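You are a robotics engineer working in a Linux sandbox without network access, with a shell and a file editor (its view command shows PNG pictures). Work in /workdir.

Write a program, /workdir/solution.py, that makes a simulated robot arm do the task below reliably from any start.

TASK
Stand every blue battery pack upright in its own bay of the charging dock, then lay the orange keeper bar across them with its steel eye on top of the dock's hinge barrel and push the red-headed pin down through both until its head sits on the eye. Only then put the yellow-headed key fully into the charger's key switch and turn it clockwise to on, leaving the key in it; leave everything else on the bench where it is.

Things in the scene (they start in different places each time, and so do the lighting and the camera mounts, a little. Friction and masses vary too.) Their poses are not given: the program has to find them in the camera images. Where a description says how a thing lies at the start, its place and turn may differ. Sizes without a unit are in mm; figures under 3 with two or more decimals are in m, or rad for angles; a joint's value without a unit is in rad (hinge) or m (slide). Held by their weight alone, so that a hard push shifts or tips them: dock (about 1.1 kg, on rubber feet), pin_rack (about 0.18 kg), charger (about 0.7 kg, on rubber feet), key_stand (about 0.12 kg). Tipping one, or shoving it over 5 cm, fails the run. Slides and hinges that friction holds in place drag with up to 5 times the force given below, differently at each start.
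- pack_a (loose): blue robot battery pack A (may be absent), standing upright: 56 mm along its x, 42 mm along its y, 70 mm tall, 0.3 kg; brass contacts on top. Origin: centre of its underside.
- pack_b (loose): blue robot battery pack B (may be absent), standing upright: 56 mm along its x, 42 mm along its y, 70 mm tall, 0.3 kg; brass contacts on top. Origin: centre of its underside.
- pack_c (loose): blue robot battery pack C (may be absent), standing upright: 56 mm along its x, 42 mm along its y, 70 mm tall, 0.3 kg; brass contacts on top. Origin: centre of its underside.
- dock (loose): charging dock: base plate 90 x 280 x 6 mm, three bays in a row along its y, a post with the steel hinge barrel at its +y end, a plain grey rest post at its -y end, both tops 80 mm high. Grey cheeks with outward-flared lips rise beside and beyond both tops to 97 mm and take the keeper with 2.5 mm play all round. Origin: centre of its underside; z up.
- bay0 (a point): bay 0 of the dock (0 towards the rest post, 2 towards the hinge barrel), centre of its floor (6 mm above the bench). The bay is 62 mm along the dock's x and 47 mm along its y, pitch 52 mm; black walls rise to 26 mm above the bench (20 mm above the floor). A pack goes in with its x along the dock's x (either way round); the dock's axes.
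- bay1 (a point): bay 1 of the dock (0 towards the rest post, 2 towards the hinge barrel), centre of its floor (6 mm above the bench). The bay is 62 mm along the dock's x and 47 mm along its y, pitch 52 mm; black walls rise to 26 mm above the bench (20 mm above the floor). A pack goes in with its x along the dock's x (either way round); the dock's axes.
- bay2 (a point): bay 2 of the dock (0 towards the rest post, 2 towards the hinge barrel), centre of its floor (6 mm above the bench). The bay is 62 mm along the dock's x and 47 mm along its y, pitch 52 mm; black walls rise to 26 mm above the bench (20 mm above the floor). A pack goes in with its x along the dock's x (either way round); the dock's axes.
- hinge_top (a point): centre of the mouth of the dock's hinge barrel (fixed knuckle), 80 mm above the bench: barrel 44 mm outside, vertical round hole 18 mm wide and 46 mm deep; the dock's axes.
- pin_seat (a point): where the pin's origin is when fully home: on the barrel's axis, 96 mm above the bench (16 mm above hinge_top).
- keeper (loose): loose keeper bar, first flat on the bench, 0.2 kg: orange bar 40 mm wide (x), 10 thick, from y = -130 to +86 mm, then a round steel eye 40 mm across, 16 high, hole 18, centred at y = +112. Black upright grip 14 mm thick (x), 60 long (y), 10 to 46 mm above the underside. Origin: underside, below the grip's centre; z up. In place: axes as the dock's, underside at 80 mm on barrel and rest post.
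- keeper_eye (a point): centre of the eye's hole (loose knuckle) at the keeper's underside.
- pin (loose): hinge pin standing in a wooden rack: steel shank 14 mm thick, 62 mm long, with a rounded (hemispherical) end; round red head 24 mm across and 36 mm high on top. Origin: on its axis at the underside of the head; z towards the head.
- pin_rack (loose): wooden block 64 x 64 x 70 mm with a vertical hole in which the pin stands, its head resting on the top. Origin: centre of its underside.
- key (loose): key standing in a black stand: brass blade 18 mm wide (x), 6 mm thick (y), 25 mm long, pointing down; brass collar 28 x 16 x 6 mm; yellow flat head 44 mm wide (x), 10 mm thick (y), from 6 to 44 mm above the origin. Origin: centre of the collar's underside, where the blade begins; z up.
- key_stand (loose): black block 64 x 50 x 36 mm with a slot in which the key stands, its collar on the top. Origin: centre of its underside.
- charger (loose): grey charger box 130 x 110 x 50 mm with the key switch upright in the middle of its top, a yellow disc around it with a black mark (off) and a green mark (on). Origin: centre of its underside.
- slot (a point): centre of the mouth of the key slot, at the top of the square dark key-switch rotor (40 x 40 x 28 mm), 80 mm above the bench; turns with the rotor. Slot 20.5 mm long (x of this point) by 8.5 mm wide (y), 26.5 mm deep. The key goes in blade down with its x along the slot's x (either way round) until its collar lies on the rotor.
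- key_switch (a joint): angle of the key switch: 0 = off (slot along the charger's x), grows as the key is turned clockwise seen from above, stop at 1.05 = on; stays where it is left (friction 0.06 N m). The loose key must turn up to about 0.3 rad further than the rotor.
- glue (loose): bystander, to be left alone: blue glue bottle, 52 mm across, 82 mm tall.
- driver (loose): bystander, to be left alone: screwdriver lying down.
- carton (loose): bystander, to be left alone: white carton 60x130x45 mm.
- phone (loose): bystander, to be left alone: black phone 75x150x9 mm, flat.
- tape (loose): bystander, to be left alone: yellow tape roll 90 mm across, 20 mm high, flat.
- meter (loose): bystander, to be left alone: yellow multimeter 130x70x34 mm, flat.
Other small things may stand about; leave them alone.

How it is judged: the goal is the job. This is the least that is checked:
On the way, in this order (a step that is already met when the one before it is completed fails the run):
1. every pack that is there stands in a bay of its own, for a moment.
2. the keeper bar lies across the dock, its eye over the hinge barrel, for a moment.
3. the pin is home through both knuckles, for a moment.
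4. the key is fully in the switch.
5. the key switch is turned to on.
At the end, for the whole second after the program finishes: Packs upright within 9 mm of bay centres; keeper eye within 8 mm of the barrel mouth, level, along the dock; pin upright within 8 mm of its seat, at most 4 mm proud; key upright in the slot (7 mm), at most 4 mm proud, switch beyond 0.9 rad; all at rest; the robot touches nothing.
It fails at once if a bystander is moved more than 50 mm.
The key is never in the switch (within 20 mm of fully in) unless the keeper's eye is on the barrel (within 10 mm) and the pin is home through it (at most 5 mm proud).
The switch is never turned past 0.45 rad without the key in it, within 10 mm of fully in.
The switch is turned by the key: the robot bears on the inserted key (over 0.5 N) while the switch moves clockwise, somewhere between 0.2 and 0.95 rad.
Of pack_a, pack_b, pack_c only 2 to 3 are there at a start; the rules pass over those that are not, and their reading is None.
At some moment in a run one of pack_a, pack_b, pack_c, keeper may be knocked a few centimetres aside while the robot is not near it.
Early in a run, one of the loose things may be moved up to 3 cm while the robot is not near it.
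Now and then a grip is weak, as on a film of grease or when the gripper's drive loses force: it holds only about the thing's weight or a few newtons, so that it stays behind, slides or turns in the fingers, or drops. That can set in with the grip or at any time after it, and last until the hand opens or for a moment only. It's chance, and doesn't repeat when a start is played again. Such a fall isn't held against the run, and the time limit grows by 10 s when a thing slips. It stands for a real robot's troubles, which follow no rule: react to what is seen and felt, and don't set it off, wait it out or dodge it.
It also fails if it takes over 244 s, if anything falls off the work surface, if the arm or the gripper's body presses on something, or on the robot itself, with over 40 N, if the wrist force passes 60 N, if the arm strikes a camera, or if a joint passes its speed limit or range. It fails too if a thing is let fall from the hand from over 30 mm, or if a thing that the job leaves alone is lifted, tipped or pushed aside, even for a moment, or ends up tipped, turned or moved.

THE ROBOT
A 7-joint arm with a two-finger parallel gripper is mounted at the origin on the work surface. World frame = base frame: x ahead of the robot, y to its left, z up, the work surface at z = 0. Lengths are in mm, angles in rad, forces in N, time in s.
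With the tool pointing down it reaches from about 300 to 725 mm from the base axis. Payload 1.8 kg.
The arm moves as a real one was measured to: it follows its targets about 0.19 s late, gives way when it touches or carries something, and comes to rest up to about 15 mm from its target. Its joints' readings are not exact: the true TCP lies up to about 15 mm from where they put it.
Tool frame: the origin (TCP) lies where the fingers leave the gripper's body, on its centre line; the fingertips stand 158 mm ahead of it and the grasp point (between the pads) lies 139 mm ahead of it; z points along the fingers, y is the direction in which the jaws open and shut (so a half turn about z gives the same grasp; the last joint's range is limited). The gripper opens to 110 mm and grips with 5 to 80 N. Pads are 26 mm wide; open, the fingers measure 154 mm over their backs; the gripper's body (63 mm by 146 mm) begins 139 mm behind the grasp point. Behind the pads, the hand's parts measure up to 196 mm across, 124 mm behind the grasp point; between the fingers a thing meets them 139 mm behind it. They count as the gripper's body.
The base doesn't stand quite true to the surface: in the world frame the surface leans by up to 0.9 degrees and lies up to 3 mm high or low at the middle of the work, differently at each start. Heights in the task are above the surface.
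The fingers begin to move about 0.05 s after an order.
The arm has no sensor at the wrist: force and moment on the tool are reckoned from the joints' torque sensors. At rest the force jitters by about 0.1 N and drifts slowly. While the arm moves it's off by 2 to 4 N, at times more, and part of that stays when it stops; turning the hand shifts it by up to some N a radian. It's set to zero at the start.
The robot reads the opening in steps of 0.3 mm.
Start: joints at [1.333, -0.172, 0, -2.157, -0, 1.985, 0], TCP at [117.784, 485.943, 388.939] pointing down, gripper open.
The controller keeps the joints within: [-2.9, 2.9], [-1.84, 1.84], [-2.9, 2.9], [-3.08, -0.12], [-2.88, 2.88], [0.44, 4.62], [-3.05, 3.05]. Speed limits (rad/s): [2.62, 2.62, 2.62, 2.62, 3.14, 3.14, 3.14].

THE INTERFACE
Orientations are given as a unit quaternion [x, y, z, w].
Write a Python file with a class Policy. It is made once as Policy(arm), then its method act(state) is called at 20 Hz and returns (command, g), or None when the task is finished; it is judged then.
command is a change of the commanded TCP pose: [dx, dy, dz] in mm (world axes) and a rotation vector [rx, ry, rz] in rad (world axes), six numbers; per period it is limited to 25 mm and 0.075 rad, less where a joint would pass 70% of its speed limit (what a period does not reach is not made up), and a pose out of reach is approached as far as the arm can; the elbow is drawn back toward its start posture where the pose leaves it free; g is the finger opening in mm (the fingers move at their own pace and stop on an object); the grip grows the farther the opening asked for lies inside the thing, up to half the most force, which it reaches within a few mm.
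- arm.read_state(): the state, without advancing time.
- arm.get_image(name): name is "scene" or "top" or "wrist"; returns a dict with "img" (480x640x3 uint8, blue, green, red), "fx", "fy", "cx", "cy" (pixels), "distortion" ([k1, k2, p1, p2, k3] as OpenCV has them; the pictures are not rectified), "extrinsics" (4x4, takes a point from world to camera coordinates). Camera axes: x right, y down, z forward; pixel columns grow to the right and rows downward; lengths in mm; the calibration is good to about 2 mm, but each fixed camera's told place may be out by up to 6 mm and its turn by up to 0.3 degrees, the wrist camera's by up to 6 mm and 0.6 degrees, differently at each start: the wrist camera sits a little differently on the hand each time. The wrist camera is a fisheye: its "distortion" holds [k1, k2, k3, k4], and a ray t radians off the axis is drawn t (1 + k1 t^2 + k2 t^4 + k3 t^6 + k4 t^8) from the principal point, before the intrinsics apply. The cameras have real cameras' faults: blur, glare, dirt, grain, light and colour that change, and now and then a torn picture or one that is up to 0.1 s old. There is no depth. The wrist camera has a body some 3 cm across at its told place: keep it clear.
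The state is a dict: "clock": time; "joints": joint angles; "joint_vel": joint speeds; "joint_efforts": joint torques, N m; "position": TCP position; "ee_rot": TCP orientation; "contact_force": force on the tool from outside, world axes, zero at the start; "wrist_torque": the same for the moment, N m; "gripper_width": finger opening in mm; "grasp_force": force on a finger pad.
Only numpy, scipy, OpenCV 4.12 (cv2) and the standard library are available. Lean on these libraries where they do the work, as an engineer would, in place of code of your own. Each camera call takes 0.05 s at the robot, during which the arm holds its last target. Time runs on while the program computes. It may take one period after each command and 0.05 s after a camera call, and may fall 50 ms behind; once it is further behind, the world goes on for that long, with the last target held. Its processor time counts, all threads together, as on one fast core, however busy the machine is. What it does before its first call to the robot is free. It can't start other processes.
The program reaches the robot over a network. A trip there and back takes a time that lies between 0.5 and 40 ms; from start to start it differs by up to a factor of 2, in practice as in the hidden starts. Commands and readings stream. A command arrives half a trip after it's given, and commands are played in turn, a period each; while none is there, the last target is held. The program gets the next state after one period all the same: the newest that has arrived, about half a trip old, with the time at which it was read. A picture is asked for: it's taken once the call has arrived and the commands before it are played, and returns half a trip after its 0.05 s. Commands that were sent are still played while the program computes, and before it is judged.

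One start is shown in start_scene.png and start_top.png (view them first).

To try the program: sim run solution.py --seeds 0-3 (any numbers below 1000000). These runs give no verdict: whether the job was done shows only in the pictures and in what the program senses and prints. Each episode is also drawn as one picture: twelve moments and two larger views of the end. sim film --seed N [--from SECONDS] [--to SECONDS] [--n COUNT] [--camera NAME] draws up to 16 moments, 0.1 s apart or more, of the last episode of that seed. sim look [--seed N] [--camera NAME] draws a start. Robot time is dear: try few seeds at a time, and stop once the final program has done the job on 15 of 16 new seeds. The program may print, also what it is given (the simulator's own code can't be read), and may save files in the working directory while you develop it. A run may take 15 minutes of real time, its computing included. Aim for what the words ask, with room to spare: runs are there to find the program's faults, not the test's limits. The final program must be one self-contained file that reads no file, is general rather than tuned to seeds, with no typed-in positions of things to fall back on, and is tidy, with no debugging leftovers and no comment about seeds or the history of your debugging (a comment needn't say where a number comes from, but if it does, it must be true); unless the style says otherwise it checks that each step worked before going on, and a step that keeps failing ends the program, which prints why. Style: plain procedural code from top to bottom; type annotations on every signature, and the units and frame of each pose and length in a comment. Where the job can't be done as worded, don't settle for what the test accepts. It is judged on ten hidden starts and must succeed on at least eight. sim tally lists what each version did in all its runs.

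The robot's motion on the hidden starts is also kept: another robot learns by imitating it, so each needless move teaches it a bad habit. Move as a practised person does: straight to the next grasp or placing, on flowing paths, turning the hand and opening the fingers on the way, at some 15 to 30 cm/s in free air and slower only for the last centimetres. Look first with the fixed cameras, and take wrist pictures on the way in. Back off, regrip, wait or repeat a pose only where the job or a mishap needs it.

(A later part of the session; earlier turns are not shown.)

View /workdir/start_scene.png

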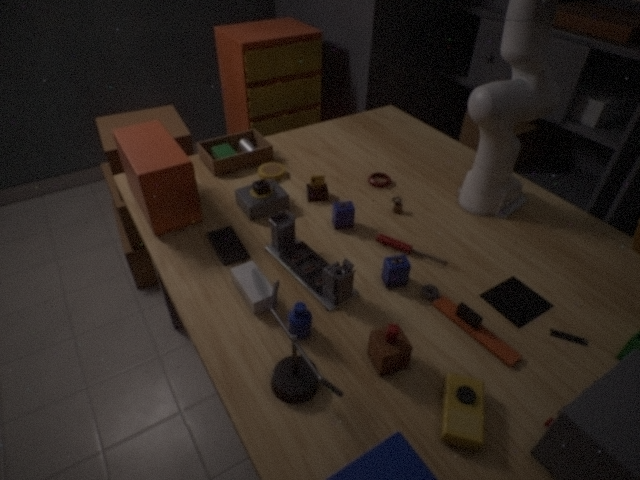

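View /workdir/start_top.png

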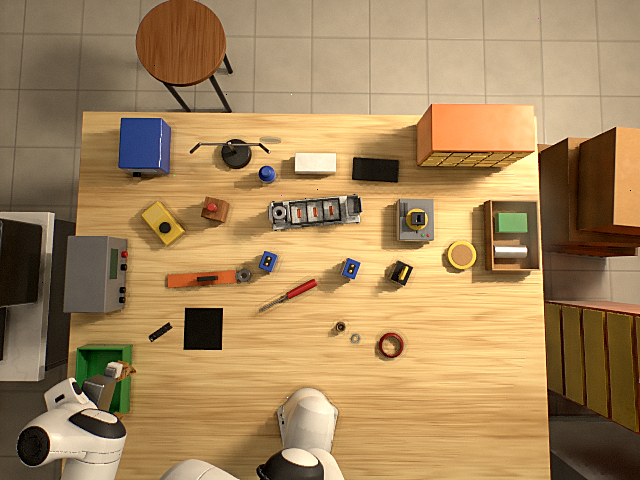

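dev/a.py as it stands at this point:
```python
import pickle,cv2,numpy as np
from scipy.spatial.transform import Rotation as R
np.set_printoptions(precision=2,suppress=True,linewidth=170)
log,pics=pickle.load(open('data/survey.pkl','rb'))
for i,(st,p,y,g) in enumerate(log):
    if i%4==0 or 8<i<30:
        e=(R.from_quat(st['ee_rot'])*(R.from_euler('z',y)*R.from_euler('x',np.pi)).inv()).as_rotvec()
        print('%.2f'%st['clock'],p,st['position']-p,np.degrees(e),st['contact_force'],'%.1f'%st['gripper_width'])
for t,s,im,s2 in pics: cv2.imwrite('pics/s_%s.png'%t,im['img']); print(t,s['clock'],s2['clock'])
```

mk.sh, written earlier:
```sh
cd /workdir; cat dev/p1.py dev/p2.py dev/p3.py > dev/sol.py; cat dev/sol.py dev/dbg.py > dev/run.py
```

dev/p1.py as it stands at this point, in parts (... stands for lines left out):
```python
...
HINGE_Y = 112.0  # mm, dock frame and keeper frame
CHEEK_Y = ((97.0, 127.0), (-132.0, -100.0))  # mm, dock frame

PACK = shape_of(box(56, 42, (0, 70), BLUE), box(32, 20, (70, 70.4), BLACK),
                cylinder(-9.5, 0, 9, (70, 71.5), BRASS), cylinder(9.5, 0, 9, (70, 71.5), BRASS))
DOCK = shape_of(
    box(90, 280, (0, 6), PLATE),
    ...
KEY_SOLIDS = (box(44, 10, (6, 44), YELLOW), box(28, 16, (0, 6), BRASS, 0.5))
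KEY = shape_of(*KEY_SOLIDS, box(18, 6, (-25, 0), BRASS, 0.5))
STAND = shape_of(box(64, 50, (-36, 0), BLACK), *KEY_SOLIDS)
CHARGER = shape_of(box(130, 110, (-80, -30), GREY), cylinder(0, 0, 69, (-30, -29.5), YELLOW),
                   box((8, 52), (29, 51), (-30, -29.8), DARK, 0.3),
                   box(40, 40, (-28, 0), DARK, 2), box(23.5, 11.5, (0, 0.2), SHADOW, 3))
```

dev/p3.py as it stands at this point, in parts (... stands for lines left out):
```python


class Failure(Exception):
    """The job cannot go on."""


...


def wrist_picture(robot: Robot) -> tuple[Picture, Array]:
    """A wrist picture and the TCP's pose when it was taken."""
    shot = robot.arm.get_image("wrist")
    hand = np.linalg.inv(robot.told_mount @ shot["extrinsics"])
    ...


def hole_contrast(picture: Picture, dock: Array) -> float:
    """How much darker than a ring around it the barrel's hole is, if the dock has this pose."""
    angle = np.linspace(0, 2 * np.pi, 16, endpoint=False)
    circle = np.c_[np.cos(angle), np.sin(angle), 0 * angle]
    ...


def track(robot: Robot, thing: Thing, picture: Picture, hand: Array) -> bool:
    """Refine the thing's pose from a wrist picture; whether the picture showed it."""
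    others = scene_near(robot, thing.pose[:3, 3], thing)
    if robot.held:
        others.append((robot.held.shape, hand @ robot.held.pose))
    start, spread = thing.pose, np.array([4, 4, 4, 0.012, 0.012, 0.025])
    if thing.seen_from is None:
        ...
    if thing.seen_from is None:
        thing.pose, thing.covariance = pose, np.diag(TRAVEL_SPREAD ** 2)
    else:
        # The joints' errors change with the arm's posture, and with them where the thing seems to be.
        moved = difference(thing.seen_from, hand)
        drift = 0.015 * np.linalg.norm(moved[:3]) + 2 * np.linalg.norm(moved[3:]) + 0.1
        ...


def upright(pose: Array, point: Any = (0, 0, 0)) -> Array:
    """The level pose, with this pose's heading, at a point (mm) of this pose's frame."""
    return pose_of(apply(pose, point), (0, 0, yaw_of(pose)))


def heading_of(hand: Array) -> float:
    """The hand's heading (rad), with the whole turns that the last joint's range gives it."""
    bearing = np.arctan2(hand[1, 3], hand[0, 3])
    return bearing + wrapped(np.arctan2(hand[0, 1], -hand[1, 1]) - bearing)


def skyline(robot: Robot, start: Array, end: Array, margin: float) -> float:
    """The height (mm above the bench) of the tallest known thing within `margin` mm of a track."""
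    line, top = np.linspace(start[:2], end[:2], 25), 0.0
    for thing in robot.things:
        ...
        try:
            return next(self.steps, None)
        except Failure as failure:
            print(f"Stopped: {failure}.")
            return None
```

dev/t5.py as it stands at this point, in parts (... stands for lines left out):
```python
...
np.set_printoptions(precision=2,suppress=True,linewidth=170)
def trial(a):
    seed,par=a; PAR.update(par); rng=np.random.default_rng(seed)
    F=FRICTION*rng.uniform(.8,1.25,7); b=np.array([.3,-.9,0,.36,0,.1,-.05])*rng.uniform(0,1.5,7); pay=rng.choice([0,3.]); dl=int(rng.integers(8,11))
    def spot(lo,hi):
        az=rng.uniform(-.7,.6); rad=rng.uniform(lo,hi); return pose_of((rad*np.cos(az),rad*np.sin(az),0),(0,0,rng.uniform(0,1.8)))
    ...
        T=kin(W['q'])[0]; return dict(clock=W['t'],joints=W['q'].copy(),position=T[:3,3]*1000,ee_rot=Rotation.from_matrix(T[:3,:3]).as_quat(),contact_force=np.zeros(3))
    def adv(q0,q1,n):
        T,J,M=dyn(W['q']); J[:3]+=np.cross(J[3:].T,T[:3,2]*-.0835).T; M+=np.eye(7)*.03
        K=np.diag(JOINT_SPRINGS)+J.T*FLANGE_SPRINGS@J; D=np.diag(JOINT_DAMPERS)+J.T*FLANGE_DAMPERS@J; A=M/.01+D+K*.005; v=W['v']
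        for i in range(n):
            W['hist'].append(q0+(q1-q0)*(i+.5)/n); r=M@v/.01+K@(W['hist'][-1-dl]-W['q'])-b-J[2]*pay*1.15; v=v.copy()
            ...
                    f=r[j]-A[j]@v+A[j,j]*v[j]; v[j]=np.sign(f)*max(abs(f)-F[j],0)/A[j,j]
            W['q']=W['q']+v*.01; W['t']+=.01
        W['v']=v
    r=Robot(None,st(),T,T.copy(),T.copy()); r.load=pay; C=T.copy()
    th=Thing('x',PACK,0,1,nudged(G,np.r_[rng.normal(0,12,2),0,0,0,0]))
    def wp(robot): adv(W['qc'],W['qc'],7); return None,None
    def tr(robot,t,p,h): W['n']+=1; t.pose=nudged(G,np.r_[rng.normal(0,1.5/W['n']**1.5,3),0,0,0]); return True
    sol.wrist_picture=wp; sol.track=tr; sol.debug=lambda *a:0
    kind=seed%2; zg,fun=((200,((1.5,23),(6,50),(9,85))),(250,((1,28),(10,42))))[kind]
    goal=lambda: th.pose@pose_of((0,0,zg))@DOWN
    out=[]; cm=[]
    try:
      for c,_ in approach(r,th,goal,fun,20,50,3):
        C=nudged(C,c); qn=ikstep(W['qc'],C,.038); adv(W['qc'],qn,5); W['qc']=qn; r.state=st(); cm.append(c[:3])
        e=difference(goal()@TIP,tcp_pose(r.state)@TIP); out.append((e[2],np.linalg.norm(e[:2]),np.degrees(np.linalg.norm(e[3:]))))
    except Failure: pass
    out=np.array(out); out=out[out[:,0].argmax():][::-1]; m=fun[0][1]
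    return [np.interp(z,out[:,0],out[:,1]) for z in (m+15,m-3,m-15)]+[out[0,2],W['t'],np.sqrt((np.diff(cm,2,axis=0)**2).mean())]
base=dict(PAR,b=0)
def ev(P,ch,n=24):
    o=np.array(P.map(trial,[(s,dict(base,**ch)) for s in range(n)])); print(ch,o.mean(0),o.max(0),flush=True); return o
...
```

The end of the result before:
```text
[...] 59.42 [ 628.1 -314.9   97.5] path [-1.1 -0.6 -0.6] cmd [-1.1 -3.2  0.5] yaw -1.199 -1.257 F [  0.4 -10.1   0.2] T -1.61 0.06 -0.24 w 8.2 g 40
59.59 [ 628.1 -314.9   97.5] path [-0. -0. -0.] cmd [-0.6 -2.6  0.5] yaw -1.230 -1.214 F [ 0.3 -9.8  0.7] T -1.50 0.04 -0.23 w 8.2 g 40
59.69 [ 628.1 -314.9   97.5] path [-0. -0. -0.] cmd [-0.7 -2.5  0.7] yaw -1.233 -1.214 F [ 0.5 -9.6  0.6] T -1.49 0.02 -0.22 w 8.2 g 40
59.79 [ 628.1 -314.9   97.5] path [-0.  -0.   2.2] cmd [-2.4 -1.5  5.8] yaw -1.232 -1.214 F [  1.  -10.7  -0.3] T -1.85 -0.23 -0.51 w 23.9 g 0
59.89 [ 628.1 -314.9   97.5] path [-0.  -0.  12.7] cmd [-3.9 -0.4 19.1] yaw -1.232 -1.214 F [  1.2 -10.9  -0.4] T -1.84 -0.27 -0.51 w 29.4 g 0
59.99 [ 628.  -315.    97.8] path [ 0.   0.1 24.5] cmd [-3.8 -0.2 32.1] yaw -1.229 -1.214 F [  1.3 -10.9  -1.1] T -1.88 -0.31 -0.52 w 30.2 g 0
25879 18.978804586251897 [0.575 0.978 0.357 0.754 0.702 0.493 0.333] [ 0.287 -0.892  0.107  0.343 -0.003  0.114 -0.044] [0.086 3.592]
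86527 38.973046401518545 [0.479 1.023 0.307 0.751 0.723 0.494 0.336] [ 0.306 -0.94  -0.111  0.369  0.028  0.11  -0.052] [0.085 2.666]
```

```bash
cd /workdir; export OMP_NUM_THREADS=1 OPENBLAS_NUM_THREADS=1; python3 - <<'E'
s=open('dev/p1.py').read()
s=s.replace('''PACK = shape_of(box(56, 42, (0, 70), BLUE), box(32, 20, (70, 70.4), BLACK),
                cylinder(-9.5, 0, 9, (70, 71.5), BRASS), cylinder(9.5, 0, 9, (70, 71.5), BRASS))''','''# Bevelled things are drawn a little smaller than they are, as they appear in the pictures.
PACK = shape_of(box(55, 41, (0.5, 69.5), BLUE), box(30.2, 20, (69.5, 70.3), BLACK),
                cylinder(-9, 0, 9, (70, 71.5), BRASS), cylinder(9, 0, 9, (70, 71.5), BRASS))''')
a=s.index('CHARGER = shape_of('); b=s.index('\n\ndef cast(')
s=s[:a]+'''CASE_SOLIDS = (box(130, 110, (-80, -30), GREY), cylinder(0, 0, 69, (-30, -29.5), YELLOW),
               box((8, 52), (29, 51), (-30, -29.8), DARK, 0.3))
ROTOR_SOLIDS = (box(40, 40, (-28, 0), DARK, 2), box(23.5, 11.5, (0, 0.2), SHADOW, 3))
CASE, ROTOR = shape_of(*CASE_SOLIDS), shape_of(*ROTOR_SOLIDS)
CHARGER = shape_of(*CASE_SOLIDS, *ROTOR_SOLIDS)
'''+s[b:]
open('dev/p1.py','w').write(s)
E
cat > dev/p2.py <<'E'


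# ------------------------------------------------------------------------ robot and things

class Mishap(Exception):
    """A step went wrong; it can be tried again."""


class Failure(Exception):
    """The job cannot go on."""


UNSEEN = np.array([12, 12, 8, 0.012, 0.012, 0.04])  # mm, rad: spread of a pose not seen from the wrist


@dataclass(eq=False)
class Thing:
    name: str
    shape: Shape
    height: float  # mm, of its origin above the bench
    period: float  # rad, the turn about the vertical after which it looks the same
    pose: Array = field(default_factory=lambda: np.eye(4))
    covariance: Array = field(default_factory=lambda: np.diag(UNSEEN ** 2))
    seen_from: Array | None = None  # pose of the TCP at the last wrist picture that showed it


@dataclass
class Robot:
    arm: Any
    state: dict
    hand: Array  # pose of the TCP, as read
    path: Array  # pose of the TCP on the planned path
    commanded: Array  # pose of the TCP, as commanded
    opening: float  # mm, as commanded
    velocity: Array = field(default_factory=lambda: np.zeros(6))  # of the path; mm/s, rad/s
    trail: list[tuple[float, Array]] = field(default_factory=list)  # times and poses of TIP on the path
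    behind: Array = field(default_factory=lambda: np.zeros(6))  # mm, rad: error beyond the arm's lag
    trim: Array = field(default_factory=lambda: np.zeros(6))  # mm, rad: the integral of that error
    lead: Array = field(default_factory=lambda: np.zeros(6))  # mm, rad: the whole correction for it
    slack: Array = field(default_factory=lambda: np.zeros(7))  # -1 to 1: which way each joint is driven
    mount: Array = field(default_factory=lambda: np.eye(4))  # wrist camera's pose, tool frame
    told_mount: Array = field(default_factory=lambda: np.eye(4))  # the same, as the arm tells it
    things: list[Thing] = field(default_factory=list)  # all but the one in the hand
    held: Thing | None = None  # its pose is in the tool frame
    held_width: float = 0.0  # mm
    load: float = 0.0  # N, the weight in the hand
    offsets: list[Array] = field(default_factory=list)  # mm, wrist camera's fixes less the top's
    bench_z: float = 0.0  # mm, where the wrist camera last saw the bench


# ------------------------------------------------------------------------------- the servo

PERIOD = 0.05  # s
TIP = pose_of((0, 0, 170))  # tool frame: the point that the servo keeps on its path
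FLANGE = (0, 0, -83.5)  # mm, tool frame
# Per joint: link length (mm), offset (mm) and twist (rad), in modified Denavit-Hartenberg form.
LINKS = ((0, 333, 0), (0, 0, -np.pi / 2), (0, 316, np.pi / 2), (82.5, 0, np.pi / 2),
         (-82.5, 384, -np.pi / 2), (0, 0, np.pi / 2), (88, 0, np.pi / 2))
# The arm acts as if its joints and its flange hung from their targets on springs, against dry
# friction and a steady torque. These figures were fitted to recorded moves; in N, m, s and rad.
JOINT_SPRINGS = np.array([32, 24, 40, 20, 28, 20, 8])
FLANGE_SPRINGS = np.repeat([380, 13.4], 3)
FRICTION = np.array([0.55, 1.0, 0.4, 0.75, 0.7, 0.5, 0.33])
STEADY_TORQUE = np.array([0.3, -0.9, 0, 0.36, 0, 0.11, -0.05])
ELBOW_RETURN = 0.75  # 1/s
PAR = dict(ki=2.1, kp=0.3, kr=1.5, delta=0.003, hs=0.9, rate=0.7, lag=0.1, delay=0.1, calm=12, leak=0.3, vin=32, hslow=18, hfast=70, vdown=200, az=45, axy=40, brake=450, gain=5)


def tcp_pose(state: dict) -> Array:
    return pose_of(state["position"], Rotation.from_quat(state["ee_rot"]).as_rotvec())


def jacobian_at(joints: Array, point: Array) -> Array:
    """Shift (mm) of a point that moves with the hand, and the hand's turn (rad), per joint rad."""
    frame, frames = np.eye(4), []
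    for (length, offset, twist), angle in zip(LINKS, joints):
        frame = frame @ pose_of((length, 0, 0), (twist, 0, 0)) @ pose_of((0, 0, offset), (0, 0, angle))
        frames.append(frame[:3, 2:].T)
    axes, origins = np.swapaxes(frames, 0, 1)
    return np.c_[np.cross(axes, point - origins), axes].T


def path_correction(robot: Robot, firmness: Any) -> Array:
    """What to add to the path (mm, rad) for the error that the arm's lag does not explain."""
    now, tip = robot.state["clock"], robot.path @ TIP
    robot.trail = [entry for entry in robot.trail if entry[0] > now - 0.6] or [(now - 1, tip)]
    times, offsets = zip(*((time, difference(tip, pose)) for time, pose in robot.trail))
    lags = PAR['delay'] + PAR['lag'] * np.array([0.3, 0.8, 1.2, 1.7])
    lag = np.array([np.interp(now - lags, times, axis).mean() for axis in np.transpose(offsets)])
    robot.behind = difference(robot.hand @ TIP, nudged(tip, lag))
    calm = 1 / (1 + (np.linalg.norm(lag * (1, 1, 0.3, 0, 0, 100)) / PAR['calm']) ** 2)
    error, most = calm * firmness * robot.behind, np.repeat([15, 0.04], 3)
    growth = np.repeat([PAR['ki'], PAR['kr']], 3) * error - PAR['leak'] * (1 - calm) * robot.trim
    robot.trim = np.clip(robot.trim + PERIOD * growth, -most, most)
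    return robot.trim + PAR['kp'] * error


def friction_correction(robot: Robot, motion: Array) -> Array:
    """What to add to the path (mm, rad) so that load and friction let this motion of TIP happen."""
    joints = robot.state["joints"]
    at_tip = jacobian_at(joints, apply(robot.hand, TIP[:3, 3]))
    at_flange = jacobian_at(joints, apply(robot.hand, FLANGE)) / np.repeat([1000, 1], 3)[:, None]
    inverse = np.linalg.pinv(at_tip)
    elbow = -(np.eye(7) - inverse @ at_tip)[2] * joints[2] * ELBOW_RETURN * PERIOD
    robot.slack = np.clip(robot.slack + np.clip((inverse @ motion + elbow) / PAR['delta'], -PAR['rate'], PAR['rate']), -1, 1)
    torque = PAR['hs'] * FRICTION * robot.slack + STEADY_TORQUE + at_flange[2] * robot.load
    stiffness = np.diag(JOINT_SPRINGS) + at_flange.T * FLANGE_SPRINGS @ at_flange
    return at_tip @ np.linalg.solve(stiffness, torque)


def step(robot: Robot, velocity: Any, firmness: Any = 1.0) -> Steps:
    """Advance the path a period, speeding up toward this velocity (mm/s, rad/s), and command it.

    `firmness`, 0 to 1 for all six axes or for each, is how hard the arm is held to the path.
    """
    change = velocity - robot.velocity
    for axes, most in ((np.s_[:2], PAR['axy']), (np.s_[2:3], PAR['az']), (np.s_[3:], 0.2)):
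        robot.velocity[axes] += change[axes] / max(1, np.linalg.norm(change[axes]) / most)
    lead = path_correction(robot, firmness)
    friction = friction_correction(robot, robot.velocity * PERIOD + lead - robot.lead)
    tip = nudged(robot.path @ TIP, robot.velocity * PERIOD)
    robot.path, robot.lead = tip @ np.linalg.inv(TIP), lead
    robot.trail.append((robot.state["clock"], tip))
    command = difference(robot.commanded, nudged(tip, lead + friction) @ np.linalg.inv(TIP))
    command /= max(1, np.linalg.norm(command[:3]) / 24, np.linalg.norm(command[3:]) / 0.072)
    robot.commanded = nudged(robot.commanded, command)
    yield command, robot.opening
    robot.hand = tcp_pose(robot.state)
    if robot.held and robot.state["gripper_width"] < robot.held_width - 4:
        let_go(robot)
        raise Mishap("it slipped out of the fingers")


def pause(robot: Robot, periods: int) -> Steps:
    for _ in range(periods):
        yield from step(robot, np.zeros(6), 0.0)


def relax(robot: Robot) -> None:
    """Restart the path from where the hand is, so that it stops pushing."""
    robot.path, robot.trail, robot.velocity = robot.hand.copy(), [], np.zeros(6)


def let_go(robot: Robot) -> None:
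    """Count the held thing among those on the bench again, where it is now."""
    thing, robot.held, robot.load = robot.held, None, 0.0
    thing.pose, thing.seen_from = robot.hand @ thing.pose, None
    thing.height = thing.pose[2, 3] - robot.bench_z
    robot.things.append(thing)
E
cat > dev/p3.py <<'E'


# -------------------------------------------------------------------------------- looking

TRACKED = np.array([4, 4, 4, 0.012, 0.012, 0.025])  # mm, rad: spread of a pose from one look to the next
SLIPPED = np.array([1.5, 0.7, 8, 0.005, 0.06, 0.005])  # mm, rad, tool frame: of a pose in the fingers


def fixed_picture(robot: Robot, name: str) -> Picture:
    shot = robot.arm.get_image(name)
    robot.state = robot.arm.read_state()
    robot.hand = tcp_pose(robot.state)
    return picture_of(shot, np.linalg.inv(shot["extrinsics"]))


def wrist_picture(robot: Robot) -> tuple[Picture, Array]:
    """A wrist picture and the TCP's pose when it was taken."""
    picture = fixed_picture(robot, "wrist")
    hand = picture.camera @ np.linalg.inv(robot.told_mount)
    picture.camera = hand @ robot.mount
    hide_hand(picture, hand, robot.state["gripper_width"])
    return picture, hand


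def radius_of(shape: Shape, pose: Array) -> float:
    """How far (mm) the shape at this pose reaches from the vertical through its origin."""
    return float(np.linalg.norm((outline(shape, pose) - pose[:3, 3])[:, :2], axis=1).max())


def survey(picture: Picture, thing: Thing, windows: list, count: int) -> list[tuple[float, Array]]:
    """Places that look like the thing at any heading, best first: (score up to 2, pose).

    Each window is (x, y, half its size along x, along y), in mm.
    """
    radius = radius_of(thing.shape, thing.pose)
    cell = 3 + radius / 20
    turns = np.linspace(0, thing.period, int(thing.period * radius / cell / 2.4), endpoint=False)
    matches = []
    for x, y, *window in windows:
        centred = thing.pose.copy()
        centred[:2, 3] = x, y
        matches += search(picture, thing.shape, centred, window, turns, cell, count)
    matches = [match for match in matches if 260 < np.linalg.norm(match[1][:2, 3]) < 780]
    found = []
    for _, pose in sorted(matches, key=lambda match: -match[0])[:count]:
        for score, pose in search(picture, thing.shape, pose, (cell, cell), turns[1] * np.array([-0.4, 0, 0.4]), cell / 2):
            pose, _, share = fit(picture, thing.shape, pose, [], np.array([5, 5, 2, 0.003, 0.003, 0.1]), 4)
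            if all(np.linalg.norm((pose - other)[:2, 3]) > 30 for _, other in found):
                found.append((score + share, pose))
    return sorted(found, key=lambda match: -match[0])


def hole_contrast(picture: Picture, dock: Array) -> float:
    """How much darker than a ring around it the barrel's hole is, if the dock has this pose."""
    angle = np.linspace(0, 2 * np.pi, 16, endpoint=False)
    circle = np.c_[np.cos(angle), np.sin(angle), 0 * angle]
    centres = np.array([[(x, HINGE_Y + y, 80)] for x in (-2, 0, 2) for y in (-2, 0, 2)])
    hole, ring = (sample(picture.image, project(picture, apply(dock, centres + radius * circle)))[..., 0]
                  for radius in (4, 15))
    return float((np.percentile(ring, 25, axis=1) - hole.mean(axis=1)).max())


def surroundings(robot: Robot, hand: Array, point: Array, skip: Thing) -> list[tuple[Shape, Array]]:
    """Shapes and poses of the other things near a point and in the hand."""
    scene = [(thing.shape, thing.pose) for thing in robot.things if thing is not skip
             and np.linalg.norm(outline(thing.shape, thing.pose) - point, axis=1).min() < 130]
    if robot.held and robot.held is not skip:
        scene.append((robot.held.shape, hand @ robot.held.pose))
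    return scene


def is_vacant(robot: Robot, pose: Array, thing: Thing) -> bool:
    """Whether no other thing of this thing's kind is known to stand at this pose."""
    return all(np.linalg.norm((other.pose - pose)[:2, 3]) > 30 for other in robot.things
               if other is not thing and other.name == thing.name)


def acquire(robot: Robot, thing: Thing, picture: Picture, others: list) -> tuple[Array, Array, float]:
    """As `fit`, for a thing that may have been moved some centimetres since it was last seen."""
    radius, spread = radius_of(thing.shape, thing.pose), TRACKED * (1, 1, 2, 1, 1, 2)
    fits = [fit(picture, thing.shape, thing.pose, others, spread)] if thing.seen_from is not None else []
    for score, pose in search(picture, thing.shape, thing.pose, (65, 65), np.zeros(1), 2 + radius / 60, 2):
        known = fits and np.linalg.norm((fits[0][0] - pose)[:2, 3]) < 6
        if score > 0.45 and is_vacant(robot, pose, thing):
            fits += [] if known else [fit(picture, thing.shape, pose, others, spread)]
            break
    return max(fits, key=lambda result: result[2], default=(thing.pose, np.eye(6), 0.0))


def share_offset(robot: Robot, thing: Thing, pose: Array) -> None:
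    """Shift the things that only a fixed camera has seen by what the wrist camera finds them off."""
    before = np.median(robot.offsets or [np.zeros(3)], axis=0)
    robot.offsets.append(np.clip(before + (pose - thing.pose)[:3, 3], -20, 20))
    for other in robot.things:
        if other.seen_from is None:
            other.pose[:3, 3] += np.median(robot.offsets, axis=0) - before


def track(robot: Robot, thing: Thing, picture: Picture, hand: Array, misses: int | None) -> bool:
    """Refine the thing's pose from a wrist picture; whether the picture showed it.

    `misses` counts the pictures that have failed to show it on this approach; None once one has.
    """
    others = surroundings(robot, hand, thing.pose[:3, 3], thing)
    if misses is None:
        pose, covariance, share = fit(picture, thing.shape, thing.pose, others, TRACKED)
    else:
        pose, covariance, share = acquire(robot, thing, picture, others)
    if share < 0.4 and misses and thing.seen_from is None:
        for _, start in survey(picture, thing, [(*thing.pose[:2, 3], 80, 80)], 2):
            if is_vacant(robot, start, thing):
                pose, covariance, share = fit(picture, thing.shape, start, others, TRACKED)
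                break
    debug('track', thing, picture, hand, thing.pose, pose, covariance, share)
    if share < (0.4 if thing.seen_from is None and thing.shape is not DOCK else 0.22):
        return False
    if thing.seen_from is None:
        share_offset(robot, thing, pose)
    if thing.seen_from is None or np.linalg.norm((pose - thing.pose)[:2, 3]) > 10:
        thing.pose, thing.covariance = pose, np.diag(UNSEEN ** 2)
    else:
        # The joints' errors change with the arm's posture, and with them where the thing seems to be.
        moved = difference(thing.seen_from, hand)
        drift = 0.02 * np.linalg.norm(moved[:3]) + 2 * np.linalg.norm(moved[3:]) + 0.2
        thing.covariance += np.diag(np.repeat([drift, drift / 250], 3) ** 2)
    # A picture may be a little old, which puts the thing off along the camera's motion.
    smear = 0.03 * jacobian_at(robot.state["joints"], pose[:3, 3]) @ robot.state["joint_vel"]
    noise = 3 * covariance + np.outer(smear, smear) + np.diag(np.repeat([0.3, 0.002], 3) ** 2)
    gain = thing.covariance @ np.linalg.inv(thing.covariance + noise)
    thing.pose = nudged(thing.pose, gain @ difference(thing.pose, pose))
    thing.covariance = (np.eye(6) - gain) @ thing.covariance
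    thing.seen_from, robot.bench_z = hand, thing.pose[2, 3] - thing.height
    return True


def track_held(robot: Robot, picture: Picture, hand: Array) -> None:
    """Take up the held thing's new pose if it has slid or turned in the fingers."""
    held, to_tool = robot.held, np.linalg.inv(hand)
    in_tool = Picture(picture.image, picture.lens, robot.mount, picture.clear)
    others = [(shape, to_tool @ pose) for shape, pose in surroundings(robot, hand, apply(hand, held.pose[:3, 3]), held)]
    pose, covariance, share = fit(in_tool, held.shape, held.pose, others, SLIPPED, 9)
    debug('held', held, in_tool, hand, held.pose, pose, covariance, share)
    change = difference(held.pose, pose)
    if share > 0.3 and (np.linalg.norm(change[:3]) > 5 or abs(change[4]) > 0.06):
        debug('note', 'slid', change)
        held.pose = pose


# --------------------------------------------------------------------------------- moving

FINGERTIPS = 158.0  # mm, tool z
CRUISE = 280.0  # mm/s
TURN_RATE = 1.25  # rad/s
TWIST_LIMIT = 2.85  # rad between the hand's heading and its bearing from the base
DOWN = pose_of(turn=(np.pi, 0, 0))  # the hand's axes when it points down at heading 0
ALONG_Z = np.array([0, 0, 1.0, 0, 0, 0])


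def turned(angle: float) -> Array:
    return pose_of(turn=(0, 0, angle))


def upright(pose: Array, point: Any = (0, 0, 0)) -> Array:
    """The level pose, with this pose's heading, at a point (mm) of this pose's frame."""
    return pose_of(apply(pose, point), (0, 0, yaw_of(pose)))


def twist_of(hand: Array) -> float:
    """The hand's heading less its bearing from the base (rad): about minus the last joint's angle."""
    return wrapped(np.arctan2(hand[0, 1], -hand[1, 1]) - np.arctan2(hand[1, 3], hand[0, 3]))


def heading_of(hand: Array) -> float:
    """The hand's heading (rad), with the whole turns that the last joint's range gives it."""
    return twist_of(hand) + np.arctan2(hand[1, 3], hand[0, 3])


def skyline(robot: Robot, start: Array, end: Array, margin: float) -> float:
    """The height (mm above the bench) of the tallest known thing within `margin` mm of a track."""
    line, top = np.linspace(start[:2], end[:2], 25), 0.0
    for thing in robot.things:
        corners = outline(thing.shape, thing.pose)
        near = np.linalg.norm(corners[:, None, :2] - line, axis=2).min(axis=1) < margin
        top = max([top, *(corners[near, 2] - thing.pose[2, 3] + thing.height)])
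    return top


def pace(distance: float, top: float, braking: float = 500) -> float:
    """The signed speed, up to `top`, from which a signed distance is closed smoothly."""
    return np.sign(distance) * min(top, np.sqrt(2 * braking * abs(distance)), PAR['gain'] * abs(distance))


def toward(robot: Robot, goal: Array) -> tuple[Array, Array]:
    """What the path has left to cover (mm, rad) to a pose of the TCP, and the velocity for it."""
    turn = (0, 0, 0, 0, 0, heading_of(goal) - heading_of(robot.path))
    left = difference(nudged(robot.path, turn), goal) + turn
    left[:3] = ((goal - robot.path) @ TIP)[:3, 3]
    spin = pace(np.linalg.norm(left[3:]), TURN_RATE, 2.5) * unit(left[3:])
    if twist_of(robot.path) * np.sign(spin[2]) > TWIST_LIMIT + 0.05:
        spin[2] = 0
    across = pace(np.linalg.norm(left[:2]), CRUISE, PAR['brake']) * unit(left[:2])
    return left, np.r_[across, pace(left[2], 220), spin]


def height_over(robot: Robot, goal: Array) -> float:
    """How far (mm) the hand is above a pose of the TCP."""
    return float(((robot.hand - goal) @ TIP)[2, 3])


def lift(robot: Robot, rise: float, speed: float) -> Steps:
    """Go straight up until the path has risen by this much (mm); it is still moving at the end."""
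    top = robot.path[2, 3] + rise
    while robot.path[2, 3] < top:
        yield from step(robot, ALONG_Z * speed)


def climb(robot: Robot, goal: Array, least: float) -> Generator[Command, None, float]:
    """Rise clear of the things around, curving toward a pose of the TCP as soon as there is room.

    Returns the height (mm) of TIP, at least `least` above the goal's, at which to cross over.
    """
    points = outline(robot.held.shape, robot.held.pose) if robot.held else np.zeros((0, 3))
    points = np.vstack([points, [(x, y, FINGERTIPS) for x in (-13, 13) for y in (-60, 60)]]) - TIP[:3, 3]
    points = np.vstack([points @ pose[:3, :3].T for pose in (robot.path, goal)])
    base, radius = robot.bench_z - points[:, 2].min(), np.linalg.norm(points[:, :2], axis=1).max()
    start, end = (robot.path @ TIP)[:3, 3], (goal @ TIP)[:3, 3]
    crossing = max(base + max(skyline(robot, start, end, radius + 30), 82) + 20, end[2] + least)
    free = min(base + max(skyline(robot, start, start, radius + 10), 45), crossing - 22)
    while (robot.path @ TIP)[2, 3] < crossing - 6 and np.linalg.norm((end - start)[:2]) > 15:
        height = (robot.path @ TIP)[2, 3]
        velocity = toward(robot, goal)[1] * np.interp(height, (free, crossing), (0, 1))
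        velocity[2] = pace(crossing + 10 - height, 220)
        yield from step(robot, velocity)
    return crossing


def in_view(robot: Robot, thing: Thing) -> bool:
    """Whether the wrist camera has the thing in front of it, beyond the fingers."""
    x, y, z = apply(np.linalg.inv(robot.hand @ robot.mount), thing.pose[:3, 3])
    return z > 0 and abs(x) < 0.5 * z and -0.7 * z < y < 0.1 * z


def approach(robot: Robot, target: Thing, goal: Callable[[], Array], funnel: tuple, lever: float,
             speed: float, opening: float) -> Generator[Command, None, Array]:
    """Cross over and come down toward `goal()`, a pose of the TCP, watching the target on the way.

    `funnel` pairs how well the hand must be lined up (mm) with how low it may then come (mm above
    the goal); its heading counts at a radius of `lever` mm. This ends at the funnel's first
    height, going down at `speed` mm/s, and returns the force reading there (N, world axes).
    """
    errors, heights = zip(*funnel)
    mouth = heights[0]
    crossing = (yield from climb(robot, goal(), heights[-1] + 10)) - (goal() @ TIP)[2, 3]
    robot.opening = opening
    rest = first = robot.state["contact_force"]
    since_look, misses, seen, seen_at, waited = 9, 0, 0, np.inf, 0.0
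    for _ in range(int(12 / PERIOD)):
        aim = goal()
        left, velocity = toward(robot, aim)
        off = left + robot.behind
        miss = np.linalg.norm(off[:2]) + lever * abs(off[5]) + 30 * np.linalg.norm(left[3:5])
        height = -left[2]
        waited += PERIOD * (height < mouth + 6)
        if height < mouth + 4 and seen >= 2 and miss < errors[0] * (1 + waited):
            return rest
        floor = np.interp(miss, (*errors, 45), (*heights, crossing))
        floor = max(floor, heights[-1]) if seen < 2 else floor - 8 * (floor < mouth + 1)
        most = np.interp(height - mouth, (0, PAR['hslow'], PAR['hfast']), (speed, speed + 10, PAR['vdown']))
        velocity[2] = -max(pace(height - floor, most), 0)
        if miss < errors[-1] and seen >= 2:  # joints that keep moving do not stick
            velocity[2] = min(velocity[2], -pace(height - mouth, 15))
        elif miss > 20 and height < floor - 8:
            velocity[2] = pace(floor - height, 120)
        debug('move', miss, height, height_over(robot, aim), off, seen)
        yield from step(robot, velocity)

        force = robot.state["contact_force"]
        if force[2] - rest[2] > 9 or np.linalg.norm(force - first) > 22:
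            raise Mishap(f"the hand ran into something on its way to the {target.name}")
        rest = rest + 0.25 * (force - rest)
        since_look += 1
        height, distance = height_over(robot, aim), np.linalg.norm(left[:2])
        due = since_look >= 5 and (seen < 2 or seen_at > mouth + 28 and height < min(seen_at - 18, mouth + 38))
        if due and (distance < 25 or distance < 150 and in_view(robot, target) and seen < 1):
            picture, hand = wrist_picture(robot)
            if track(robot, target, picture, hand, None if seen else misses):
                seen, seen_at = seen + 1, height
            else:
                misses += distance < 25
            if robot.held and seen > 1:
                track_held(robot, picture, hand)
            if misses > 4:
                raise Mishap(f"the {target.name} is not where it was")
            since_look = 0
    raise Mishap(f"the hand could not be lined up with the {target.name}")


def press_home(robot: Robot, goal: Array, depth: float, rest: Array) -> Generator[Command, None, bool]:
    """Push the held thing down to a pose of the TCP, `depth` mm below the mouth that takes it.

    The hand gives way sideways, and wriggles if the thing catches. Returns whether it was felt to
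    bottom; `rest` is the force reading (N, world axes) in free air.
    """
    touched, firm, caught = False, 0, 0.0
    for _ in range(int(8 / PERIOD)):
        force, height = robot.state["contact_force"] - rest, height_over(robot, goal)
        touched = touched or force[2] > 3.5
        firm = firm + 1 if force[2] > 4.5 and height < 4.5 else 0
        caught += PERIOD * (force[2] > 4.5 and not firm)
        if firm >= 3 or height < -7:
            relax(robot)
            return firm >= 3
        if caught > 2:
            relax(robot)
            raise Mishap(f"the {robot.held.name} caught {height:.0f} mm short of its place")
        left, velocity = toward(robot, goal)
        if touched:
            sideways = np.linalg.norm(force[:2])
            velocity[:2] = 4 * np.clip(sideways - 1, 0, 4) * unit(force[:2])
            if force[2] > 4.5 and not firm and caught > 0.25:
                phase = 2 * np.pi * caught / 0.8
                velocity[:2] += 18 * np.array([np.cos(phase), np.sin(phase)])
                velocity[5] += 0.25 * np.cos(phase) * (radius_of(robot.held.shape, robot.held.pose) < 50)
        elif height > depth:
            rest = rest + 0.1 * force
        quick = np.interp(-left[2], (0, 10, depth - 26, depth - 16), (32, 70, 70, 32)) if depth > 40 else 34
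        velocity[2] = -np.clip(8 * (10 - force[2]), -20, quick)
        debug('move', caught, -left[2], height, left + robot.behind, int(touched))
        yield from step(robot, velocity, (1 - touched) * np.array([1, 1, 0.3, 1, 1, 1]))
    raise Mishap(f"the {robot.held.name} would not go down")


# ------------------------------------------------------------------- picking and placing

@dataclass(frozen=True)
class Part:
    """How a loose thing is handled. Lengths are in mm, in its own frame."""
    name: str
    shape: Shape
    weight: float  # N
    width: float  # between the pads
    jaws: float  # rad, the hand's heading less the part's
    tips: float  # z to which the fingertips reach down
    top: float  # z of what the fingers pass on their way there
    pull: float  # how far it has to be drawn straight up out of its holder
    lever: float  # radius at which its heading matters in its place
    funnel: tuple  # for `approach` to its place; the first height is 3 above the mouth


PACK_PART = Part("pack", PACK, 3.0, 56, np.pi / 2, 36, 71, 0, 30, ((1.5, 23), (6, 50), (9, 85)))
KEEPER_PART = Part("keeper", KEEPER, 2.0, 14, np.pi / 2, 16, 46, 0, 120, ((2.5, 20), (12, 35)))
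PIN_PART = Part("pin", PIN, 1.0, 24, 0, 7, 36, 62, 0, ((2, 65), (12, 80)))
KEY_PART = Part("key", KEY, 0.4, 10, 0, 12, 44, 25, 12, ((1, 28), (10, 42)))


def hand_at(pose: Array, tips: float, turn: float) -> Array:
    """The TCP's pose with the fingertips at z = `tips` (mm) of a pose, turned (rad) about its z."""
    return upright(pose, (0, 0, tips)) @ turned(turn) @ DOWN @ pose_of((0, 0, -FINGERTIPS))


def easiest(robot: Robot, hands: list[Array], next_heading: float) -> int:
    """Which of these poses of the TCP takes the least turning, there and on to a heading (rad)."""
    now = heading_of(robot.path)
    return int(np.argmin([(heading_of(hand) - now) ** 2 + (heading_of(hand) - next_heading) ** 2
                          + 1e3 * (abs(twist_of(hand)) > TWIST_LIMIT) for hand in hands]))


def grip(robot: Robot, thing: Thing, part: Part, goal: Callable[[], Array], depth: float) -> Steps:
    """Bring the open fingers to `goal()`, down the last `depth` mm of the thing, and close them."""
    funnel = ((4, depth + 2), (12, depth + 22))
    rest = yield from approach(robot, thing, goal, funnel, part.width / 2 + 10, 65, part.width + 22)
    aim = goal()
    for _ in range(int(3 / PERIOD)):
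        velocity = toward(robot, aim)[1]
        velocity[2] = max(1.4 * velocity[2], -75)
        yield from step(robot, velocity)
        if robot.state["contact_force"][2] - rest[2] > 8:
            raise Mishap(f"the fingers came down on something at the {thing.name}")
        if height_over(robot, aim) < 4:
            break
    robot.opening = max(part.width - 10, 0)
    for _ in range(12):
        yield from step(robot, toward(robot, aim)[1], float(robot.state["grasp_force"] < 1))
        if robot.state["grasp_force"] > 30:
            break
    width = robot.state["gripper_width"]
    debug('grip', thing, np.linalg.inv(robot.hand) @ thing.pose, width, robot.state["grasp_force"])
    if abs(width - part.width + 1.5) > 4 or robot.state["grasp_force"] < 20:
        raise Mishap(f"the fingers did not get a firm hold of the {thing.name}")


def pick(robot: Robot, thing: Thing, part: Part, next_heading: float) -> Steps:
    """Take the part that this thing is, or holds, out of its place from above."""
    turns = part.jaws + np.arange(0, 2 * np.pi, np.pi / 12 if part is PIN_PART else np.pi)
    hands = [hand_at(thing.pose, part.tips, turn) for turn in turns]
    choice = easiest(robot, hands, next_heading)
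    if part is KEEPER_PART and abs(twist_of(hands[0])) < TWIST_LIMIT:
        choice = 0  # the camera is then on the side of the eye
    heading = heading_of(hands[choice])

    def goal() -> Array:
        """Follows the thing's heading, whichever of its like-looking turns a picture gives."""
        nonlocal turn
        slip = heading - yaw_of(thing.pose) - turn
        turn += slip if part is PIN_PART else np.pi * round(slip / np.pi)
        return hand_at(thing.pose, part.tips, turn)

    turn = turns[choice]
    yield from grip(robot, thing, part, goal, part.top - part.tips)
    # The pads have centred the part and squared it up.
    position = apply(np.linalg.inv(robot.hand), apply(thing.pose, (0, 0, part.tips + 12))) * (1, 0, 1)
    axes = DOWN @ turned(-turn if part is KEEPER_PART else -part.jaws)
    pose = pose_of(position) @ axes @ pose_of((0, 0, -part.tips - 12))
    if thing.shape is part.shape:
        robot.things.remove(thing)
    robot.held = Thing(part.name, part.shape, 0, 2 * np.pi if part is KEEPER_PART else np.pi, pose)
    robot.held_width, robot.load = robot.state["gripper_width"], part.weight
    yield from lift(robot, part.pull, 130)


def place(robot: Robot, part: Part, target: Thing, seat: Array, aside: Any) -> Generator[Command, None, bool]:
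    """Put the held part into its seat, a pose in the target's frame; whether it was felt to bottom.

    It is aimed `aside` (mm, tool frame) of where the pictures put the seat.
    """
    def goal() -> Array:
        return upright(target.pose @ seat) @ np.linalg.inv(robot.held.pose) @ pose_of(aside)

    rest = yield from approach(robot, target, goal, part.funnel, part.lever, PAR['vin'], robot.opening)
    felt = yield from press_home(robot, goal(), part.funnel[0][1] - 3, rest)
    debug('placed', robot.held, felt, height_over(robot, goal()))
    return felt


def release(robot: Robot) -> Generator[Command, None, Thing]:
    """Open the fingers; returns the thing that they held."""
    thing = robot.held
    yield from pause(robot, 2)
    let_go(robot)
    robot.opening = robot.held_width + 22
    yield from pause(robot, 2)
    return thing


def is_seated(robot: Robot, thing: Thing, target: Thing, seat: Array, felt: bool) -> bool:
    """Whether a wrist picture bears out that the thing is in its seat (a pose, target's frame)."""
    picture, hand = wrist_picture(robot)
    others = surroundings(robot, hand, thing.pose[:3, 3], thing)
    spread = np.array([3, 3, 8, 0.02, 0.02, 0.02])
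    pose, covariance, share = fit(picture, thing.shape, thing.pose, others, spread, 9)
    error = difference(target.pose @ seat, pose)
    debug('note', 'check', thing.name, error * [1, 1, 1, 57, 57, 57], share)
    return felt


SHIFTS = ((0, 0, 0), (0, 0, 0), (2, 0, 0), (-2, 0, 0), (0, 2, 0), (0, -2, 0))  # mm, tool frame


def install(robot: Robot, thing: Thing, part: Part, target: Thing, seat: Array, finish: Callable[[], Steps] | None = None) -> Steps:
    for aside in SHIFTS:
        try:
            if not robot.held:
                yield from pick(robot, thing, part, yaw_of(target.pose @ seat) + part.jaws)
                if thing.shape is part.shape: thing = robot.held
                loose = robot.held
            felt = yield from place(robot, part, target, seat, aside)
            if finish: yield from finish()
            yield from release(robot)
            is_seated(robot, loose, target, seat, felt)
            return
        except Mishap as mishap:
            print(f"{robot.state['clock']:.1f} s, {part.name}: {mishap}.")
            if not robot.held:
                robot.opening = 90
                yield from pause(robot, 4)
                wrist_picture(robot)
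            yield from lift(robot, 40, 150)
            if 'slipped' in str(mishap):
                yield from pause(robot, 25)
                wrist_picture(robot); fixed_picture(robot, 'top'); fixed_picture(robot, 'scene')
                raise Failure('slip')
    raise Failure(f"the {part.name} could not be put in its place")


def turn_key(robot: Robot) -> Steps:
    start, rest = heading_of(robot.hand), robot.state["contact_force"]
    goal = robot.hand @ turned(1.33)
    torques = []
    for _ in range(int(5 / PERIOD)):
        angle = start - heading_of(robot.hand)
        velocity = -ALONG_Z * 20 * (len(torques) < 5)
        velocity[5] = -np.interp(start - heading_of(robot.path), (0.95, 1.25, 1.42), (0.95, 0.35, 0))
        yield from step(robot, velocity, 0.0)
        torques.append(robot.state["wrist_torque"][2])
        if angle > 1.34 or angle > 1.1 and torques[-1] - min(torques[-6:]) > 0.15:
            break
    debug('note', 'turned', angle, np.array(torques[-12:]) * 100)
    relax(robot)
    wrist_picture(robot)


def job(robot: Robot) -> Steps:
    shot = robot.arm.get_image("wrist")
    robot.told_mount = np.linalg.inv(shot["extrinsics"] @ robot.hand)
    robot.mount, share = wrist_mount(shot, robot.told_mount, robot.state["gripper_width"])
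    top = fixed_picture(robot, "top")
    dock, keeper = Thing("dock", DOCK, 0, 2 * np.pi), Thing("keeper", KEEPER, 0, 2 * np.pi)
    rack, stand = Thing("pin", RACK, 70, np.pi / 2), Thing("key", STAND, 36, np.pi)
    charger = Thing("charger", CHARGER, 80, 2 * np.pi)
    robot.things = [dock, keeper, rack, stand, charger]
    reach = [(470, y, 290, 195) for y in (-380, 0, 380)]
    scores = []
    for thing in robot.things:
        thing.pose[2, 3] = thing.height
        score, pose = survey(top, thing, reach, 3)[0]
        if score < 0.95:
            score, pose = max((score, pose), survey(fixed_picture(robot, "scene"), thing, reach, 3)[0], key=lambda match: match[0])
        thing.pose = pose
        scores.append(score)
    dock.pose = max(dock.pose, dock.pose @ turned(np.pi), key=lambda pose: hole_contrast(top, pose))
    packs = [Thing("pack", PACK, 0, np.pi, pose) for score, pose in survey(top, Thing("pack", PACK, 0, np.pi), reach, 4) if score > 1.15]
    debug('note', 'scores', np.array(scores) * 10, len(packs), share)
    robot.things += packs
    for y in BAY_Y[:len(packs)]:
        pack = min(packs, key=lambda p: np.linalg.norm((p.pose - robot.hand)[:2, 3]))
        packs.remove(pack)
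        yield from install(robot, pack, PACK_PART, dock, pose_of((0, y, 6)))
    yield from install(robot, keeper, KEEPER_PART, dock, pose_of((0, 0, 80)))
    yield from install(robot, rack, PIN_PART, dock, pose_of((0, HINGE_Y, 96)))
    yield from install(robot, stand, KEY_PART, charger, turned(np.pi * round(yaw_of(charger.pose) / np.pi)), lambda: turn_key(robot))
    yield from lift(robot, 50, 150)
    yield from pause(robot, 8)
    wrist_picture(robot)


class Policy:
    def __init__(self, arm: Any) -> None:
        self.arm, self.robot, self.steps = arm, None, None

    def act(self, state: dict) -> Command | None:
        if self.robot is None:
            hand = tcp_pose(state)
            self.robot = Robot(self.arm, state, hand, hand.copy(), hand.copy(), state["gripper_width"])
            self.steps = job(self.robot)
        self.robot.state = state
        try:
            return next(self.steps, None)
        except Failure as failure:
            print(f"Stopped: {failure}.")
            return None
E
sh dev/mk.sh; python3 - <<'E'
s=open('dev/t5.py').read()
s=s.replace("F=FRICTION*rng.uniform(.8,1.25,7); b=np.array([.3,-.9,0,.36,0,.1,-.05])*rng.uniform(0,1.5,7)","F=FRICTION*rng.uniform(.9,1.15,7); b=STEADY_TORQUE*rng.uniform(.7,1.3,7)")
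s=s.replace("np.diag(JOINT_DAMPERS)+J.T*FLANGE_DAMPERS@J","np.diag([4.5,6,4.5,4.6,2.5,2,1])+J.T*np.repeat([36,1.75],3)@J")
s=s.replace("T.copy(),T.copy()); r.load=pay","T.copy(),T.copy(),50); r.load=pay").replace("def wp(robot): adv(W['qc'],W['qc'],7); return","def wp(robot): adv(W['qc'],W['qc'],7); r.state=st(); r.hand=tcp_pose(r.state); return").replace("def tr(robot,t,p,h)","def tr(robot,t,p,h,m)")
s=s.replace("      for c,_ in approach(r,th,goal,fun,20,50,3):","""      def run():
        rest=yield from approach(r,th,goal,fun,20,PAR['vin'],50); yield from press_home(r,goal(),fun[0][1]-3,rest)
      for c,_ in run():""").replace("except Failure","except Mishap").replace("r.load=pay;","r.load=pay; r.mount=pose_of((69.6,16,-63.6))@turned(np.pi/2)@pose_of(turn=(-.21,0,0));")
s=s.replace("out=np.array(out); out=out","out=np.array(out); up=max([0]+[np.linalg.norm(((tcp_pose(x)-T)@TIP)[:2,3]) for x in SS[:25] if ((tcp_pose(x)-T)@TIP)[2,3]<15 and T[2,3]>0]); out=out").replace("out=[]; cm=[]","out=[]; cm=[]; SS=[]").replace("cm.append(c[:3])","cm.append(c[:3]); SS.append(r.state)")
s=s.replace("return [np.interp(z,out[:,0],out[:,1]) for z in (m+15,m-3,m-15)]+[out[0,2],","return [np.interp(m+15,out[:,0],out[:,1]),out[(out[:,0]<m+1)&(out[:,0]>m-8),1].max(),np.interp(m-15,out[:,0],out[:,1])]+[up,")
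s=s.replace("base=dict(PAR,b=0)","base=dict(PAR)")
open('dev/t5.py','w').write(s)
E
python3 dev/t5.py "[{},dict(vdown=150),dict(vdown=120),dict(hfast=90),dict(az=30),dict(axy=30),dict(brake=300),dict(gain=4),dict(gain=6),dict(hslow=10),dict(hslow=10,vdown=130),dict(hs=1),dict(ki=1.5),dict(ki=2.8),dict(kp=0.1),dict(kp=.5),dict(delta=.0015),dict(calm=7),dict(calm=20),dict(leak=1),dict(delay=.08),dict(delay=.12),dict(lag=.07),dict(lag=.13)]"
```

```text
{} [2.01 0.92 0.41 1.27 3.85 0.91] [4.59 2.09 1.44 2.2  5.43 1.15]
{'vdown': 150} [1.89 0.84 0.37 1.27 3.85 0.88] [4.45 2.09 1.44 2.2  5.38 1.14]
{'vdown': 120} [1.72 0.84 0.33 1.27 3.86 0.87] [4.45 2.09 1.44 2.2  5.28 1.1 ]
{'hfast': 90} [1.92 0.86 0.38 1.27 3.85 0.89] [4.45 2.09 1.44 2.2  5.38 1.21]
{'az': 30} [2.04 0.85 0.38 1.31 3.92 0.86] [3.9  2.57 1.56 2.24 5.43 1.13]
{'axy': 30} [1.98 0.9  0.37 1.27 3.86 0.9 ] [4.53 1.81 1.47 2.2  5.33 1.2 ]
{'brake': 300} [1.89 1.   0.41 1.26 3.92 0.89] [4.74 2.23 1.31 2.2  5.48 1.13]
{'gain': 4} [2.32 0.84 0.37 1.27 3.86 0.89] [4.27 2.18 1.05 2.2  5.48 1.13]
{'gain': 6} [2.05 0.92 0.4  1.27 3.85 0.91] [4.34 2.72 1.53 2.2  5.38 1.23]
{'hslow': 10} [2.   1.2  0.46 1.27 3.78 0.96] [4.7  2.35 1.42 2.2  5.28 1.32]
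{'hslow': 10, 'vdown': 130} [1.89 0.92 0.37 1.27 3.82 0.89] [4.45 2.17 1.42 2.2  5.28 1.13]
{'hs': 1} [2.07 0.8  0.35 1.26 3.82 0.95] [4.62 1.81 1.5  2.19 5.38 1.18]
{'ki': 1.5} [2.01 0.99 0.44 1.26 3.79 0.88] [4.6  2.94 1.33 2.2  5.38 1.08]
{'ki': 2.8} [2.18 0.97 0.49 1.23 3.84 0.97] [5.07 2.26 1.66 2.2  5.33 1.26]
{'kp': 0.1} [1.98 1.19 0.65 1.26 3.93 0.85] [4.96 3.17 1.73 2.2  5.48 1.06]
{'kp': 0.5} [2.27 1.03 0.41 1.24 3.8  1.12] [5.17 1.82 1.61 2.2  5.38 1.47]
{'delta': 0.0015} [2.07 1.02 0.44 1.27 3.85 0.96] [4.54 2.16 1.88 2.14 5.43 1.21]
{'calm': 7} [1.82 0.84 0.35 1.27 3.75 0.83] [4.07 2.51 1.35 2.2  5.33 1.08]
{'calm': 20} [2.29 0.91 0.32 1.23 3.92 0.98] [5.78 1.92 0.84 2.2  5.38 1.39]
{'leak': 1} [2.08 0.91 0.38 1.27 3.81 0.9 ] [5.22 2.2  1.44 2.2  5.33 1.13]
{'delay': 0.08} [2.19 1.01 0.39 1.23 3.93 1.03] [5.02 2.51 1.15 2.2  5.38 1.44]
{'delay': 0.12} [2.16 0.83 0.34 1.27 3.77 0.85] [5.21 2.43 1.39 2.2  5.33 1.11]
{'lag': 0.07} [2.4  1.   0.4  1.23 3.99 1.11] [4.9  2.74 1.16 2.2  5.43 1.38]
{'lag': 0.13} [2.29 0.78 0.35 1.27 3.74 0.82] [5.52 2.27 1.47 2.2  5.33 1.07]
```

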